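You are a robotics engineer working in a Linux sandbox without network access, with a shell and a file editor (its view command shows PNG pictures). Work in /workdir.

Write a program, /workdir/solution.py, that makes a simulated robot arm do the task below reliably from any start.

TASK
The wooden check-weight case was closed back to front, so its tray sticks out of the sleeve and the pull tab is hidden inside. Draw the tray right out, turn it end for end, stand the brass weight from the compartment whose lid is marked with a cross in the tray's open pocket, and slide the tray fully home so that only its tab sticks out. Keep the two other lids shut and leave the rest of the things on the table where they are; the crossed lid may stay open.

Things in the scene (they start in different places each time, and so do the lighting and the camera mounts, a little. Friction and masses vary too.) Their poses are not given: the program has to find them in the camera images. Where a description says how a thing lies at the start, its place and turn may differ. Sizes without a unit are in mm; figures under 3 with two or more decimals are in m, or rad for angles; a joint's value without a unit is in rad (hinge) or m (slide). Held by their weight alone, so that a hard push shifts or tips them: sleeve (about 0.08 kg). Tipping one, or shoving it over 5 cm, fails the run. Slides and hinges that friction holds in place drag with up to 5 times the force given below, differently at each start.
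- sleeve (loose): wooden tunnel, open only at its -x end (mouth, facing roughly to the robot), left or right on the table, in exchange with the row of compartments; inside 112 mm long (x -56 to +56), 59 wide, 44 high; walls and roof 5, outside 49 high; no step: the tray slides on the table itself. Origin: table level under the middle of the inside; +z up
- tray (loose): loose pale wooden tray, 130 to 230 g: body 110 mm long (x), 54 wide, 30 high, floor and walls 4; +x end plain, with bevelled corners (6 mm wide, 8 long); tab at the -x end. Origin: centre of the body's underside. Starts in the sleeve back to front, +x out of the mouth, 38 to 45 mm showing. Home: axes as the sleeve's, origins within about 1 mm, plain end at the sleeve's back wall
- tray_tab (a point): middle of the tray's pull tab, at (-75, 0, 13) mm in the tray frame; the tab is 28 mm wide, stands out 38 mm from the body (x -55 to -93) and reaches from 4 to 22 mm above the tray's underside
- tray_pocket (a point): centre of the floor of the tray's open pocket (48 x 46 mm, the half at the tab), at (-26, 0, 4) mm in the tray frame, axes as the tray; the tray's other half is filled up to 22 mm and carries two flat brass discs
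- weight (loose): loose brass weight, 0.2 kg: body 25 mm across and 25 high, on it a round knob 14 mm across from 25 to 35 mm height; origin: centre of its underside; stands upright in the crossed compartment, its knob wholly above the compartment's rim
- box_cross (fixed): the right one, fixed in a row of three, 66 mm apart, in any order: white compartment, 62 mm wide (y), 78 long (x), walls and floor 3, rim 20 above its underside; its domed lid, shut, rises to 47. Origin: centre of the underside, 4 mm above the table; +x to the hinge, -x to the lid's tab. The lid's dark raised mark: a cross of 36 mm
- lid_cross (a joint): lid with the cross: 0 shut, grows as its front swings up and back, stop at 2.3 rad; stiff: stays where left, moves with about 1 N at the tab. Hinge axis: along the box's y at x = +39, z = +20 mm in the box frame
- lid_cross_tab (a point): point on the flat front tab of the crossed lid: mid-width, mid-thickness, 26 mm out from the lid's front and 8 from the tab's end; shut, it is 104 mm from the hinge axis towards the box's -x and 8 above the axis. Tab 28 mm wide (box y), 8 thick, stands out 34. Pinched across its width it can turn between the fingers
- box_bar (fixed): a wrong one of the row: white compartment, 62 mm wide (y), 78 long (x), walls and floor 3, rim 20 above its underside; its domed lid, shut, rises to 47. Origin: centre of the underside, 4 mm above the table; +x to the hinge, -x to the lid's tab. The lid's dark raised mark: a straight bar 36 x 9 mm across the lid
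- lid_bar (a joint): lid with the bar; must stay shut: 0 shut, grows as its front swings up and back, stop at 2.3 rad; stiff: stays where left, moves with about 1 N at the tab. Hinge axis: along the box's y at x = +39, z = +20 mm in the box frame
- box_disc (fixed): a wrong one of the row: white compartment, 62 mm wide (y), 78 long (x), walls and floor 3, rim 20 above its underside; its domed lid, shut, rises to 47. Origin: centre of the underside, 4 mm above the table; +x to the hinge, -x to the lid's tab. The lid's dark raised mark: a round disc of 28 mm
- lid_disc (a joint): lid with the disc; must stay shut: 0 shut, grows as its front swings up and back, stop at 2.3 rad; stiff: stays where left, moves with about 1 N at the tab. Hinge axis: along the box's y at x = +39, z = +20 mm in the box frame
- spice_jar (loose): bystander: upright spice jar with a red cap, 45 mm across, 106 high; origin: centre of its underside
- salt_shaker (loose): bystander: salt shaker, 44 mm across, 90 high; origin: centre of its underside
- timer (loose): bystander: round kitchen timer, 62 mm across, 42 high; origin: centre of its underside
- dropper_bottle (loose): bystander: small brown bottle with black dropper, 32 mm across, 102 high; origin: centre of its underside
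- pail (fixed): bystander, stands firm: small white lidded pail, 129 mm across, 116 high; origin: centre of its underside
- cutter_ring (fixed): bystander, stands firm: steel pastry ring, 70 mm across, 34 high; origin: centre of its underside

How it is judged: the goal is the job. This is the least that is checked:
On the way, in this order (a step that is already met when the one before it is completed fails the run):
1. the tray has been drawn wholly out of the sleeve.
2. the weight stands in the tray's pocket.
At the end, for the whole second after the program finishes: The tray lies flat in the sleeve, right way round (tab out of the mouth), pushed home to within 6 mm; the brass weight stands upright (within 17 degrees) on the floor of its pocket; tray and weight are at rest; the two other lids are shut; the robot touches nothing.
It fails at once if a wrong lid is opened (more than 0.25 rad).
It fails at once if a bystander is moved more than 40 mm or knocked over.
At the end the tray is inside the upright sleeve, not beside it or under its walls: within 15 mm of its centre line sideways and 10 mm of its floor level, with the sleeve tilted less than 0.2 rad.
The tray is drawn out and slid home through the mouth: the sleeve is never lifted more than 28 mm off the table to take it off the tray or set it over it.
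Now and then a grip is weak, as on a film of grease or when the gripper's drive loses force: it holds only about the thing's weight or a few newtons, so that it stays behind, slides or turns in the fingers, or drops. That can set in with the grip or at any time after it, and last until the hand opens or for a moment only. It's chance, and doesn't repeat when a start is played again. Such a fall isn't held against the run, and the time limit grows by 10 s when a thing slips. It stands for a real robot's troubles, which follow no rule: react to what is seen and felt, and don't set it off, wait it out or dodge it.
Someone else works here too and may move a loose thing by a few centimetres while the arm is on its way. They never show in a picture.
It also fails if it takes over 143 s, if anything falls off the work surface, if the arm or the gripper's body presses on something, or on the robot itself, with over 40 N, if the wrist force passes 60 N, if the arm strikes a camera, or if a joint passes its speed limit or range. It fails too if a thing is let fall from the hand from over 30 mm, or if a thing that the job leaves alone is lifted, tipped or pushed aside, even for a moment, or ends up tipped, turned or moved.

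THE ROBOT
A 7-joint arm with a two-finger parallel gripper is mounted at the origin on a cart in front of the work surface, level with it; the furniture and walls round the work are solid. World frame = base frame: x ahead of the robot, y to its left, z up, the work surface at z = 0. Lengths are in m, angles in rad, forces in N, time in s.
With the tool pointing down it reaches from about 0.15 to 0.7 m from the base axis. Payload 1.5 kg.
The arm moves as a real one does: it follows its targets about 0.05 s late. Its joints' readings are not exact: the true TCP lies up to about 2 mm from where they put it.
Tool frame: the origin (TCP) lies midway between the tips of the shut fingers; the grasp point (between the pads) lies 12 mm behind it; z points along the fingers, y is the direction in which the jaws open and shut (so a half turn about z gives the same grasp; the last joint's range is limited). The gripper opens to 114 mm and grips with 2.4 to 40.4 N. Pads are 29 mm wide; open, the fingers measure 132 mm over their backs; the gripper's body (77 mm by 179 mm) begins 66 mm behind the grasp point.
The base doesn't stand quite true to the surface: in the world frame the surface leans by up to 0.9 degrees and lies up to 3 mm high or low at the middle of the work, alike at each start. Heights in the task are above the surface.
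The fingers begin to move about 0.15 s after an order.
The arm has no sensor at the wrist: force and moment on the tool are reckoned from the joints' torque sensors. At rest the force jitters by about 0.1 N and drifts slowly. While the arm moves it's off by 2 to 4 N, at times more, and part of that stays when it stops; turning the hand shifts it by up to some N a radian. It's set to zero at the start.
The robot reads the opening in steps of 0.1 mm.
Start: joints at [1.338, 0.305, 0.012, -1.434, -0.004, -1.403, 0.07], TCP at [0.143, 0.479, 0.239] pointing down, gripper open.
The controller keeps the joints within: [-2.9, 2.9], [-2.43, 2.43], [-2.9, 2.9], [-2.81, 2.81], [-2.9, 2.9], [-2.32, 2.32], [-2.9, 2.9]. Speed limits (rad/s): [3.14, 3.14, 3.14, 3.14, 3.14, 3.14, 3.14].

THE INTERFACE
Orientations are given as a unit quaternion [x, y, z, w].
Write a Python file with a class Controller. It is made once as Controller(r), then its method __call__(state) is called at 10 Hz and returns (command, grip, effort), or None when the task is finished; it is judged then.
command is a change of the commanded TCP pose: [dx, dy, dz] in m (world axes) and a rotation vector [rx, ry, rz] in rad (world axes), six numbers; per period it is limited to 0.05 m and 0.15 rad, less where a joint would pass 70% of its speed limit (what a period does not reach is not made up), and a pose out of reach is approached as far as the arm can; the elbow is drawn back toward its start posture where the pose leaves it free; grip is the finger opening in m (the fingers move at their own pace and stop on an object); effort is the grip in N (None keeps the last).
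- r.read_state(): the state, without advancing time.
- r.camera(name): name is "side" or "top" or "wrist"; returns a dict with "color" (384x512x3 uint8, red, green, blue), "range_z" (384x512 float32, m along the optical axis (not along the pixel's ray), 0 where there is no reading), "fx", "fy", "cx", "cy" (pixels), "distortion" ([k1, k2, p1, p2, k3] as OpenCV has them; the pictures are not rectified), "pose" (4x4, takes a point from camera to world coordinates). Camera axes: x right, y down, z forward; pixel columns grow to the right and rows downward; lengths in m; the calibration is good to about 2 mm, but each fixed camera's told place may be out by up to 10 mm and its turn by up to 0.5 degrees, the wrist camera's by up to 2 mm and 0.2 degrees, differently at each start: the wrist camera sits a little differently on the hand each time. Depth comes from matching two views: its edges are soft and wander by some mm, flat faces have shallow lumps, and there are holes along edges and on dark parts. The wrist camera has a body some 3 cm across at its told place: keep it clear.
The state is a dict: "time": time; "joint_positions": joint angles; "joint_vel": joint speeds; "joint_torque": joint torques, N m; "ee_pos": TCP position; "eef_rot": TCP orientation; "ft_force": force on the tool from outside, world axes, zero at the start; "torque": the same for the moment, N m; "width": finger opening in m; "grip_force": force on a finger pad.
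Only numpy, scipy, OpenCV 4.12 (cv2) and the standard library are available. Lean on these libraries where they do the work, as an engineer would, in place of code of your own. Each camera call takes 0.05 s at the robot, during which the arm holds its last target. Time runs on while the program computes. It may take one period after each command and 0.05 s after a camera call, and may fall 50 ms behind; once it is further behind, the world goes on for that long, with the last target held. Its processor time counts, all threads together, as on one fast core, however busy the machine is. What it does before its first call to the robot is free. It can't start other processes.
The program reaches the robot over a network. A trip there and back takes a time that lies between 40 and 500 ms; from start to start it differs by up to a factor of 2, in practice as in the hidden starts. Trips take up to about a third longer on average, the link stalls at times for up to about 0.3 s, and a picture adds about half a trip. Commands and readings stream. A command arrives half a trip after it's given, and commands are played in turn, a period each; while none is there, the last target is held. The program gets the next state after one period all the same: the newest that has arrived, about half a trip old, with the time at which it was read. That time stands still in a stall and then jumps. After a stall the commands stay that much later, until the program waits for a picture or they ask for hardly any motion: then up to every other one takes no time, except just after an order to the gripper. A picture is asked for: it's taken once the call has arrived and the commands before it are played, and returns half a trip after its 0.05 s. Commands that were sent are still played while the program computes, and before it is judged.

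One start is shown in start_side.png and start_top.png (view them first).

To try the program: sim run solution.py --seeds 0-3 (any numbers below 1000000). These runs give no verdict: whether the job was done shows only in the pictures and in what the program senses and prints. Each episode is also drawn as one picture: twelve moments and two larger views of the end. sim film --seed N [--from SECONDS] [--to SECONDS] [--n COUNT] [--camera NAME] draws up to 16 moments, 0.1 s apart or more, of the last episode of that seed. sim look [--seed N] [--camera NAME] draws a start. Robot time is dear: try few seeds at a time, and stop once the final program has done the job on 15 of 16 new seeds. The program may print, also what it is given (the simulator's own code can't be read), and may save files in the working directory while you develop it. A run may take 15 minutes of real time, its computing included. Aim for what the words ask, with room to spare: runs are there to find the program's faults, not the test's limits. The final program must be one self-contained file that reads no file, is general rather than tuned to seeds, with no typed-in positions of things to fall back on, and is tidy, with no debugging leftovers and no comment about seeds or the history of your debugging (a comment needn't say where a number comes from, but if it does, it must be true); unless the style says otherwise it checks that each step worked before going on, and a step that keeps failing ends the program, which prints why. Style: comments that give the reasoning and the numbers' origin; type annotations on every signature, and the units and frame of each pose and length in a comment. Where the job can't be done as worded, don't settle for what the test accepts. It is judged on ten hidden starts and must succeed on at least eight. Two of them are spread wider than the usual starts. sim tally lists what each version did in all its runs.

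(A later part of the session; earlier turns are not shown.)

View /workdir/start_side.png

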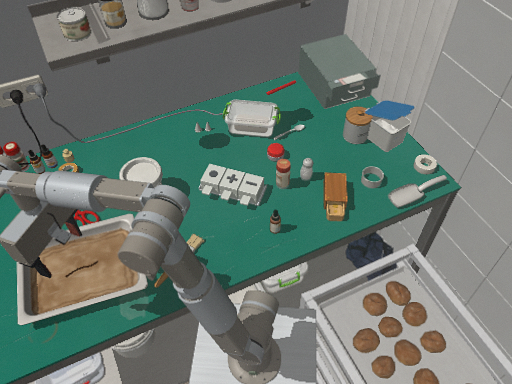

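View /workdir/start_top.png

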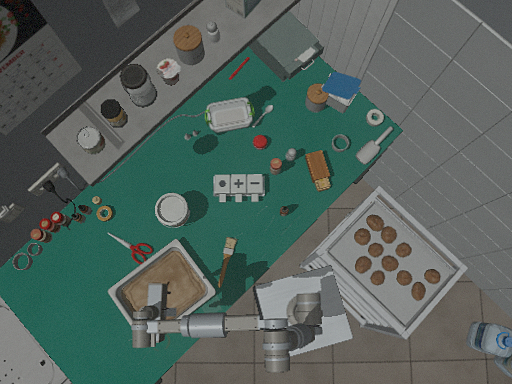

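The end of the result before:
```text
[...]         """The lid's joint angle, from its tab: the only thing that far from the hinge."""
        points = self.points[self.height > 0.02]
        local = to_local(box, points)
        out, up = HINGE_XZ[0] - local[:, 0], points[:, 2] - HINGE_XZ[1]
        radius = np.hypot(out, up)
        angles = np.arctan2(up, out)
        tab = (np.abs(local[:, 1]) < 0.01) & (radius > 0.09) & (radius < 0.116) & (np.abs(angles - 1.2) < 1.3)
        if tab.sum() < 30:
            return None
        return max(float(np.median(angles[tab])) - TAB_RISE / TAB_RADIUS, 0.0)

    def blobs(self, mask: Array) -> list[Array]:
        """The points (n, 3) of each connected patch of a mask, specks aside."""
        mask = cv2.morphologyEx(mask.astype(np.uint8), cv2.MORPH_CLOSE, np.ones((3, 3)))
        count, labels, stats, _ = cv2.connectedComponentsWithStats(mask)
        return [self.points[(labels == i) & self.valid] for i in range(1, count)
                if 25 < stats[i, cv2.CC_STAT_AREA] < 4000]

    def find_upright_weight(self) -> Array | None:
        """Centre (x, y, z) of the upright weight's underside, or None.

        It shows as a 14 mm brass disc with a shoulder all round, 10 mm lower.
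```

```bash
cd /workdir && sed -n 420,820p solution.py
```

```bash
cd /workdir && sed -n 820,1200p solution.py
```

```bash
cd /workdir && sed -n 1200,1580p solution.py
```

```text
        It shows as a 14 mm brass disc with a shoulder all round, 10 mm lower.
        """
        around = self.points[self.height > 0.015]
        # It may stand on the table, in the pocket, in its box, on the tray's block or on a roof.
        for floor in (BOX_FLOOR, POCKET_FLOOR, 0.0, 0.022, 0.05):
            for knob in self.blobs(self.brass & (np.abs(self.height - floor - WEIGHT_TOP) < 0.003)):
                centre, top = knob[:, :2].mean(0), np.median(knob[:, 2])
                spread = 2 * np.sqrt(np.linalg.eigvalsh(np.cov(knob[:, :2].T)))  # a disc's radius
                if spread[0] < 0.0045 or spread[1] > 0.009:
                    continue
                ring = around[np.abs(np.linalg.norm(around[:, :2] - centre, axis=1) - 0.01) < 0.0015, 2]
                if len(ring) > 10 and abs(top - np.median(ring) - 0.01) < 0.004:
                    return np.r_[centre, top - WEIGHT_TOP]
        return None

    def find_fallen_weight(self, excluded: Array) -> Array | None:
        """[x, y, z, heading, elevation] of a toppled weight's body and of its knob's direction.

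        `excluded` marks the pixels that show the case, whose wood is much like brass in colour.
        """
        for blob in self.blobs(self.brass & (self.warmth > 1.15) & self.firm & ~excluded
                               & (self.height > 0.011) & (self.height < 0.08)):
            if len(blob) < 120 or not 0.024 < np.ptp(blob[:, :2], axis=0).max() < 0.05:
                continue
            blob = blob[::len(blob) // 250 + 1]
            middle = np.r_[blob[:, :2].mean(0), np.percentile(blob[:, 2], 95) - WEIGHT_WIDTH / 2]
            fit = min((least_squares(weight_distance, np.r_[middle, heading, 0.0], args=(blob,), loss="soft_l1",
                                     f_scale=0.001, x_scale=[1, 1, 1, 50, 50], max_nfev=20)
                       for heading in np.arange(6) * np.pi / 3), key=attrgetter("cost"))
            # Most points must lie on it, over most of its 35 mm, and it must not sink into the table.
            on = np.abs(fit.fun) < 0.002
            if (on.mean() > 0.8 and np.ptp(blob[on] @ weight_axis(fit.x)) > 0.028
                    and abs(fit.x[4]) < 1.1 and fit.x[2] > 0.01):
                return fit.x
        return None


def weight_axis(fallen: Array) -> Array:
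    """Unit vector from a toppled weight's foot to its knob."""
    heading, elevation = fallen[3:]
    return np.r_[np.cos(elevation) * np.array([np.cos(heading), np.sin(heading)]), np.sin(elevation)]


def weight_distance(fallen: Array, points: Array) -> Array:
    """Signed distances of points (n, 3) from the two cylinders of a toppled weight."""
    axis, offsets = weight_axis(fallen), points - fallen[:3]
    along, radial = offsets @ axis + WEIGHT_SHOULDER / 2, np.linalg.norm(np.cross(offsets, axis), axis=1)
    return np.minimum(*(signed_distance(np.c_[radial - width / 2, np.abs(along - top / 2) - top / 2])
                        for width, top in ((WEIGHT_WIDTH, WEIGHT_SHOULDER), (KNOB_WIDTH, WEIGHT_TOP))))


def match(shape: Shape, hits: Array, lows: Array, near: Array, radius: float, yaws: Array,
          cell: float) -> tuple[Array, float, float]:
    """Correlate the shape's plan with the evidence on a grid of the given cell size.

    Returns the best planar pose, the area (m2) that supports it and that area's share of all
    that speaks for or against it. Hidden parts count neither for nor against.
    """
    half = int((np.linalg.norm(np.vstack(shape.solids), axis=1).max() + 0.01) / cell)
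    span = int(radius / cell) + half
    size, places = (fft.next_fast_len(2 * span + 1, True),) * 2, 2 * (span - half) + 1
    layers = np.zeros((2, *size), np.float32)
    for layer, xy in zip(layers, (hits, lows)):
        index = np.rint((xy - near[:2]) / cell).astype(int)
        index = index[(np.abs(index[:, 0]) <= span) & (np.abs(index[:, 1]) <= span)] + span
        layer[index[:, 1], index[:, 0]] = 1
    layers[1] *= 1 - layers[0]
    spectrum, rim = fft.rfft2(layers), np.ones((2 * int(0.008 / cell) + 1,) * 2, np.uint8)
    best = (-np.inf,)
    for yaw in yaws:
        plan = np.zeros((2 * half + 1,) * 2, np.uint8)
        for polygons, value in ((shape.solids, 1), (shape.hollows, 0)):
            for polygon in polygons:
                drawn = to_table(np.array([half, half, yaw]), polygon / cell)
                cv2.fillPoly(plan, [np.rint(drawn * 16).astype(np.int32)], value, shift=4)
        # Hits count for the shape under it and against it round it; lows under it count against.
        template = np.array([2.0 * plan - cv2.dilate(plan, rim), -1.0 * plan], np.float32)
        scores = fft.irfft2((spectrum * fft.rfft2(template, size).conj()).sum(0), size)
        _, score, _, corner = cv2.minMaxLoc(scores[:places, :places])
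        if score > best[0]:
            best = (score, corner, yaw, plan)
    _, (column, row), yaw, plan = best
    core = cv2.erode(plan, np.ones((3, 3)))
    window = layers[:, row:row + len(plan), column:column + len(plan)]
    hit, low = (window * core).sum((1, 2))
    stray = (window[0] * (cv2.dilate(plan, rim) - cv2.dilate(plan, np.ones((5, 5))))).sum()
    pose = np.r_[near[:2] + (np.array([column, row]) + half - span) * cell, yaw]
    return pose, hit * cell ** 2, hit / max(hit + low + stray, 1)


class Clutter:
    """Height map, table frame, of what the wrist camera has seen besides the sleeve and tray."""

    CELL = 0.004
    CORNER = np.array([-0.1, -0.8])
    SIZE = (275, 400)  # 1.1 by 1.6 m: all that the arm can reach over the table

    def __init__(self) -> None:
        self.height = np.zeros(self.SIZE, np.float32)
        self.seen = np.zeros(self.SIZE, bool)
        self.void = np.zeros(self.SIZE, bool)  # beyond the table's edge

    def index(self, xy: Array) -> tuple[Array, Array]:
        """The cells that hold points (..., 2 or more)."""
        return tuple(np.clip((xy[..., i] - self.CORNER[i]) / self.CELL, 0, self.SIZE[i] - 1).astype(int)
                     for i in (0, 1))

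    def tops(self, above: float) -> tuple[tuple[Array, Array], Array]:
        """Indices and top points (n, 3) of the cells higher than the given height."""
        cells = np.nonzero(self.height > above)
        return cells, np.c_[self.CORNER + (np.transpose(cells) + 0.5) * self.CELL, self.height[cells]]

    def absorb(self, view: View, skipped: list[tuple[Array, tuple[float, ...]]]) -> None:
        """Add a picture, less the skipped rectangles, each given with its planar pose."""
        # A thing is forgotten only where the camera now sees through it, so that a top cut off
        # by the picture's border stays in the map.
        cells, tops = self.tops(0.0)
        if len(tops):
            highest = cv2.dilate(np.nan_to_num(view.height, nan=1.0), np.ones((3, 3)))
            seen = sample(highest, view.project(tops[:, :2], tops[:, 2])[0], 1.0)
            gone = seen < np.maximum(0.5 * tops[:, 2], tops[:, 2] - 0.015)
            self.height[cells[0][gone], cells[1][gone]] = 0
        self.seen[self.index(view.points[::2, ::2][view.height[::2, ::2] > -0.01])] = True
        # 5 mm is five times the depth noise. A soft edge trails off into low points that lie
        # where nothing is, so points next to much higher ones are left out.
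        level = np.nan_to_num(view.height)
        raised = (level > 0.005) & (level > 0.5 * cv2.dilate(level, np.ones((11, 11))))
        raised = cv2.morphologyEx(raised.astype(np.uint8), cv2.MORPH_OPEN, np.ones((2, 2))) > 0
        points = view.points[view.firm & raised]
        np.maximum.at(self.height, self.index(points), points[:, 2])
        cells, tops = self.tops(0.0)
        for pose, box in skipped:
            own = (box_distance(to_local(pose, tops), box) < 0.008) & (tops[:, 2] < 0.06)
            self.height[cells[0][own], cells[1][own]] = 0
        beyond = self.index(view.intersect(view.lens.rays[view.height < -0.03], 0.0))
        self.void[beyond] = self.seen[beyond] = True

    def distance_from(self, cells: Array) -> Array:
        """Each cell's distance from the nearest of the marked cells."""
        centres = cv2.distanceTransform((~cells).astype(np.uint8), cv2.DIST_L2, cv2.DIST_MASK_PRECISE)
        return (centres - 0.5) * self.CELL

    def unknown(self) -> Array:
        """Cells in patches that were not seen; thin seams along edges do not count."""
        return cv2.morphologyEx((~self.seen).astype(np.uint8), cv2.MORPH_OPEN, np.ones((5, 5))) > 0

    def body_gap(self, poses: list[Array], extra: Array | None = None) -> float:
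        """Least distance of gripper body and camera from the clutter, and any extra points (n, 3)."""
        tops = self.tops(0.03)[1] if extra is None else np.vstack([self.tops(0.03)[1], extra])
        gap = 1.0
        for pose in poses:
            local = attitude(pose).inv().apply(tops - pose[:3])
            gap = signed_distance(np.c_[np.abs(local[:, :2]) - BODY_HALF, local[:, 2] + BODY_START]).min(initial=gap)
            gap = (np.linalg.norm(local - CAMERA, axis=1) - CAMERA_RADIUS).min(initial=gap)
        return gap


# ---------------------------------------------------------------------------- planning

@dataclass(frozen=True)
class Grip:
    """A way to hold the tray, in the tray frame."""
    x: float  # of the TCP
    z: float
    yaw: float  # of the hand; pi / 2 has the jaws along the tray
    width: float

    def hand(self, tray: Array, turns: int = 0) -> Array:
        """Hand pose for the tray's carried pose, with the hand wound on by some half turns."""
        lift, pitch = tray[3:]
        yaw = self.yaw + turns * np.pi
        xy = to_table(tray, (self.x * np.cos(pitch) + self.z * np.sin(pitch), 0.0))
        z = lift - self.x * np.sin(pitch) + self.z * np.cos(pitch)
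        return hand_pose(xy, z, tray[2] + yaw, pitch * np.cos(yaw), pitch * np.sin(yaw))

    def rim(self, half: Array) -> Array:
        """Points (tray frame) round a rectangle about the TCP, given its tool-frame half sizes."""
        polygon = corners((-half[0], half[0], -half[1], half[1]))
        return to_table(np.array([self.x, 0.0, self.yaw]), np.vstack([polygon, outline(polygon, 0.015)[0]]))

    def fingers(self, play: float = 0.0) -> Array:
        """Points (tray frame) round both fingers, each standing off by `play`."""
        return self.rim(np.array([PAD_HALF, self.width / 2 + play + FINGER]))


# One finger in the pocket, one on the nose: near the centre of mass, and a tray that slips is
# still caged between the fingers.
BLOCK_GRIP = Grip(0.027, 0.013, np.pi / 2, 0.056)
# One finger in the pocket, one on the tab's end: leaves the nose free to enter the sleeve.
TAIL_GRIP = Grip(-0.072, 0.011, np.pi / 2, 0.042)
# Across the walls, for where those two find no room or the weight is in the pocket.
NOSE_GRIP = Grip(0.038, 0.018, 0.0, 0.054)
WAIST_GRIP = Grip(-0.03, 0.018, 0.0, 0.054)
PLAY = 0.006  # between each open finger and what it is to grip
TRAY_RIM = np.vstack([TRAY_BODY, TRAY_TAB, outline(TRAY_BODY, 0.015)[0], outline(TRAY_TAB, 0.015)[0]])

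SKIM = 0.004  # lift of a carried tray: a weak grip then has nowhere to drop it
# Failing that: over flat things with the gripper's body above the loose bystanders (106 mm),
# over the sleeve (49 mm), over everything.
LIFTS = (SKIM, 0.03, 0.062, 0.125)


def carried(tray: Array, lift: float = 0.0, pitch: float = 0.0) -> Array:
    """The carried pose over a planar pose."""
    return np.r_[tray[:3], lift, pitch]


def lane_pose(sleeve: Array, inside: float, backward: bool, veer: float, ramp: bool) -> Array:
    """Carried pose of the tray with the given length of its body inside the sleeve.

    The less is inside, the more it may veer within the 5 mm of side play. On the ramp its
    underside passes the mouth 11 mm up, of the 14 that the roof allows, and rises 1 in 10
    outward, which clears 20 mm at 90 mm from the mouth.
    """
    engaged = max(inside, 1e-4)
    axis = compose(sleeve, MOUTH_X + engaged / 2, 0.0, np.clip(veer, -0.0035 / engaged, 0.0035 / engaged))
    pose = compose(axis, inside - engaged / 2 - NOSE_X, 0.0, np.pi * backward)
    if not ramp:
        return carried(pose, SKIM)
    return carried(pose, 0.011 + 0.1 * (NOSE_X - inside), -0.1 if backward else 0.1)


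def plan_lane(clutter: Clutter, sleeve: Array, grip: Grip, insides: Array,
              backward: bool) -> list[Array] | None:
    """Carried poses through the mouth that miss the clutter, flat and straight if possible."""
    rim = np.vstack([TRAY_RIM, grip.fingers()])
    best = (-np.inf, None)
    for ramp in (False, True):
        room = clutter.distance_from(clutter.height > (0.02 if ramp else 0.0))
        for veer in (0.0, 0.1, -0.1, 0.2, -0.2, 0.3, -0.3):
            poses = [lane_pose(sleeve, inside, backward, veer, ramp) for inside in insides]
            gap = min(room[clutter.index(to_table(np.array(poses)[:, None], rim))].min(),
                      clutter.body_gap([grip.hand(pose) for pose in poses]))
            merit = min(gap, 0.009) - 0.006 * abs(veer) - 0.003 * ramp
            if gap > 0.003 and merit > best[0]:
                best = (merit, poses)
            if best[0] > 0.0085:
                return best[1]
    return best[1]


class Planner:
    """Finds ways over the open table for the tray, held level in one grip at one lift."""

    PIVOT = np.array([(NOSE_X + TAIL_X) / 2, 0.0])  # tray frame; turning about it sweeps least
    # Distances from the clutter, from the sleeve and of the tray's middle from the table's edge.
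    NEEDED = np.array([0.012, 0.007, 0.018])
    WANTED = np.array([0.03, 0.012, 0.04])
    WORTH = np.array([6.0, 10.0, 4.0])  # m of detour for each m short of what is wanted

    def __init__(self, clutter: Clutter, sleeve: Array, grip: Grip, lift: float) -> None:
        self.clutter, self.sleeve, self.lift = clutter, sleeve, lift
        self.tray_rim = np.vstack([TRAY_RIM, grip.fingers()]) - self.PIVOT
        self.body_rim = grip.rim(BODY_HALF) - self.PIVOT
        unknown = clutter.unknown()
        self.tray_room = clutter.distance_from((clutter.height > max(lift - 0.009, 0.0)) | unknown)
        self.body_room = clutter.distance_from(clutter.height > lift + grip.z + BODY_START - 0.007)
        self.support = clutter.distance_from(clutter.void | unknown)

    def shift(self, pose: Array, sign: int) -> Array:
        """A planar pose moved from the tray's origin to its pivot (1) or back (-1)."""
        return np.r_[to_table(pose, sign * self.PIVOT), pose[2]]

    def margins(self, pivots: Array) -> Array:
        """The three distances (..., 3) at planar poses (..., 3) of the pivot."""
        index = self.clutter.index
        rim = to_table(pivots[..., None, :], self.tray_rim)
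        room = np.minimum(self.tray_room[index(rim)].min(-1),
                          self.body_room[index(to_table(pivots[..., None, :], self.body_rim))].min(-1))
        apart = box_distance(to_local(self.sleeve, rim), SLEEVE_BOX).min(-1) + (self.lift > 0.055)
        return np.stack([room, apart, self.support[index(to_table(pivots, -self.PIVOT))]], -1)

    def spots(self, near: Array) -> Array:
        """Grid points (n, 2) round a point that are worth trying for the pivot."""
        grid = np.mgrid[-0.21:0.211:0.015, -0.21:0.211:0.015].reshape(2, -1).T + near[:2]
        index, radius = self.clutter.index(grid), np.linalg.norm(grid, axis=1)
        # The TCP stays within 0.06 m of the pivot, and so within the arm's reach.
        return grid[(self.tray_room[index] > 0.03) & (self.support[index] > 0.01) & (radius > 0.26) & (radius < 0.66)]

    def parking(self, near: Array) -> Array | None:
        """A planar pose like the given one where the tray can be set down and taken up again."""
        pivot = self.shift(near, 1)
        spots = self.spots(pivot)
        pivots = np.c_[spots, np.full(len(spots), pivot[2])]
        margins = self.margins(pivots)
        cost = np.linalg.norm(spots - pivot[:2], axis=1) + np.maximum(self.WANTED - margins, 0) @ self.WORTH
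        cost[(margins < self.NEEDED + [PLAY, PLAY, 0.0]).any(1)] = np.inf
        return self.shift(pivots[cost.argmin()], -1) if np.isfinite(cost).any() else None

    def way(self, start: Array, goal: Array) -> tuple[float, list[Array]] | None:
        """Cost (m) and carried poses of the best way between planar poses, yaws unwrapped.

        The tray goes to a spot, turns there and goes on, doing part of the turn on either leg.
        """
        first, last = self.shift(start, 1), self.shift(goal, 1)
        # The ends are given, so no more can be asked of the way than they have themselves.
        ends = self.margins(np.array([first, last])).min(0)
        needed = np.minimum(self.NEEDED, np.maximum(ends - 0.003, [0.001, 0.001, -1.0]))
        spots = self.spots(last)
        if not len(spots) or (ends < needed).any():
            return None
        vias = [np.c_[spots, np.full(len(spots), yaw)] for yaw in np.linspace(first[2], last[2], 5)]

        def leg(a: Array, b: Array, count: int) -> Array:
            return self.margins(np.linspace(a, b, count)).min(0)

        outs = [leg(first, via, 10) for via in vias[:3]]
        spins = [leg(a, b, 5) for a, b in zip(vias, vias[1:])]
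        backs = {j: leg(vias[j], last, 10) for j in (2, 3, 4)}
        length = np.linalg.norm(spots - first[:2], axis=1) + np.linalg.norm(spots - last[:2], axis=1)
        best = (np.inf, [])
        for i, j in itertools.product(range(3), backs):
            least = np.min([outs[i], backs[j]] + spins[i:j], 0)
            cost = length + np.maximum(self.WANTED - least, 0) @ self.WORTH
            cost[(least < needed).any(1)] = np.inf
            k = cost.argmin()
            if cost[k] < best[0]:
                best = (cost[k], [first, vias[i][k], vias[j][k], last])
        if not best[1]:
            return None
        pivots = np.vstack([np.linspace(a, b, 9)[1:] for a, b in zip(best[1], best[1][1:])])
        return best[0], [carried(self.shift(pivot, -1), self.lift) for pivot in pivots]


@dataclass(frozen=True)
class Carry:
    """A planned move of the tray: its carried poses from lift-off to set-down, leg by leg."""
    grip: Grip
    turns: int  # half turns of the hand
    legs: list[tuple[list[Array], float]]  # carried poses and their speed


# ---------------------------------------------------------------------------- moving

class Arm:
    """Keeps track of the commanded pose and turns hand poses into streams of commands."""

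    def __init__(self, state: dict) -> None:
        self.state = state
        self.table = np.eye(4)  # table to world
        self.opening, self.effort = float(self.state["width"]), 20.0
        self.held: float | None = None  # width of what is in the hand
        self.last_felt = np.zeros(2)  # world (x, y) of the TCP when the fingers last felt a load
        self.path: list[Array] = []  # hand poses commanded since the last grasp
        self.adopt_reading()
        self.in_step = False  # the first reading is some mm off the pose that the arm starts from

    def update(self, state: dict) -> None:
        """Take in the newest reading."""
        self.state = state
        if self.held is not None and not self.lost() and state["grip_force"] > 1.0:
            self.last_felt = np.array(state["ee_pos"][:2])

    def lost(self) -> bool:
        """Whether the fingers have shut past what they held, further than a pad can give."""
        return self.held is not None and self.state["width"] < self.held - 0.006

    def adopt_reading(self) -> None:
        """Take the pose that the resting arm reports as the commanded one (world frame)."""
        self.position = np.array(self.state["ee_pos"])
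        self.rotation = Rotation.from_quat(self.state["eef_rot"])

    @property
    def pose(self) -> Array:
        """The commanded hand pose."""
        level = self.table[:3, :3]
        position = (self.position - self.table[:3, 3]) @ level
        rotation = Rotation.from_matrix(level.T) * self.rotation * Rotation.from_euler("x", np.pi)
        yaw, pitch, roll = rotation.as_euler("ZYX")
        bearing = np.arctan2(position[1], position[0])
        return np.r_[position, bearing + wrap(yaw - bearing), pitch, roll]

    def half_turns(self, poses: Array) -> tuple[float, int] | None:
        """Choose half turns to add to hand poses (n, 6) that keep the last joint in range.

        Returns the angle that the hand must turn through to get to the first of them, which is
        kept least, and the number of half turns; None if no number will do.
        """
        yaw = self.pose[3]
        options = [(abs(poses[0, 3] + n * np.pi - yaw), n) for n in range(-6, 7)
                   if np.abs(wind(poses) - n * np.pi).max() < MAX_WIND]
        return min(options, default=None)

    def nearest(self, pose: Array) -> Array:
        """The hand pose with its yaw changed by those half turns."""
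        return pose + [0, 0, 0, self.half_turns(pose[None])[1] * np.pi, 0, 0]

    def wait(self, seconds: float) -> Steps:
        """Hold the commanded pose."""
        for _ in range(int(np.ceil(seconds / PERIOD))):
            yield np.zeros(6)

    def settle(self) -> Steps:
        """Come fully to rest, the link's delay included, and put the commanded pose right."""
        yield from self.wait(1.2)
        self.adopt_reading()
        self.in_step = True

    def await_opening(self) -> Steps:
        """Hold still until the empty fingers are seen near the opening that they were given."""
        for _ in range(20):
```

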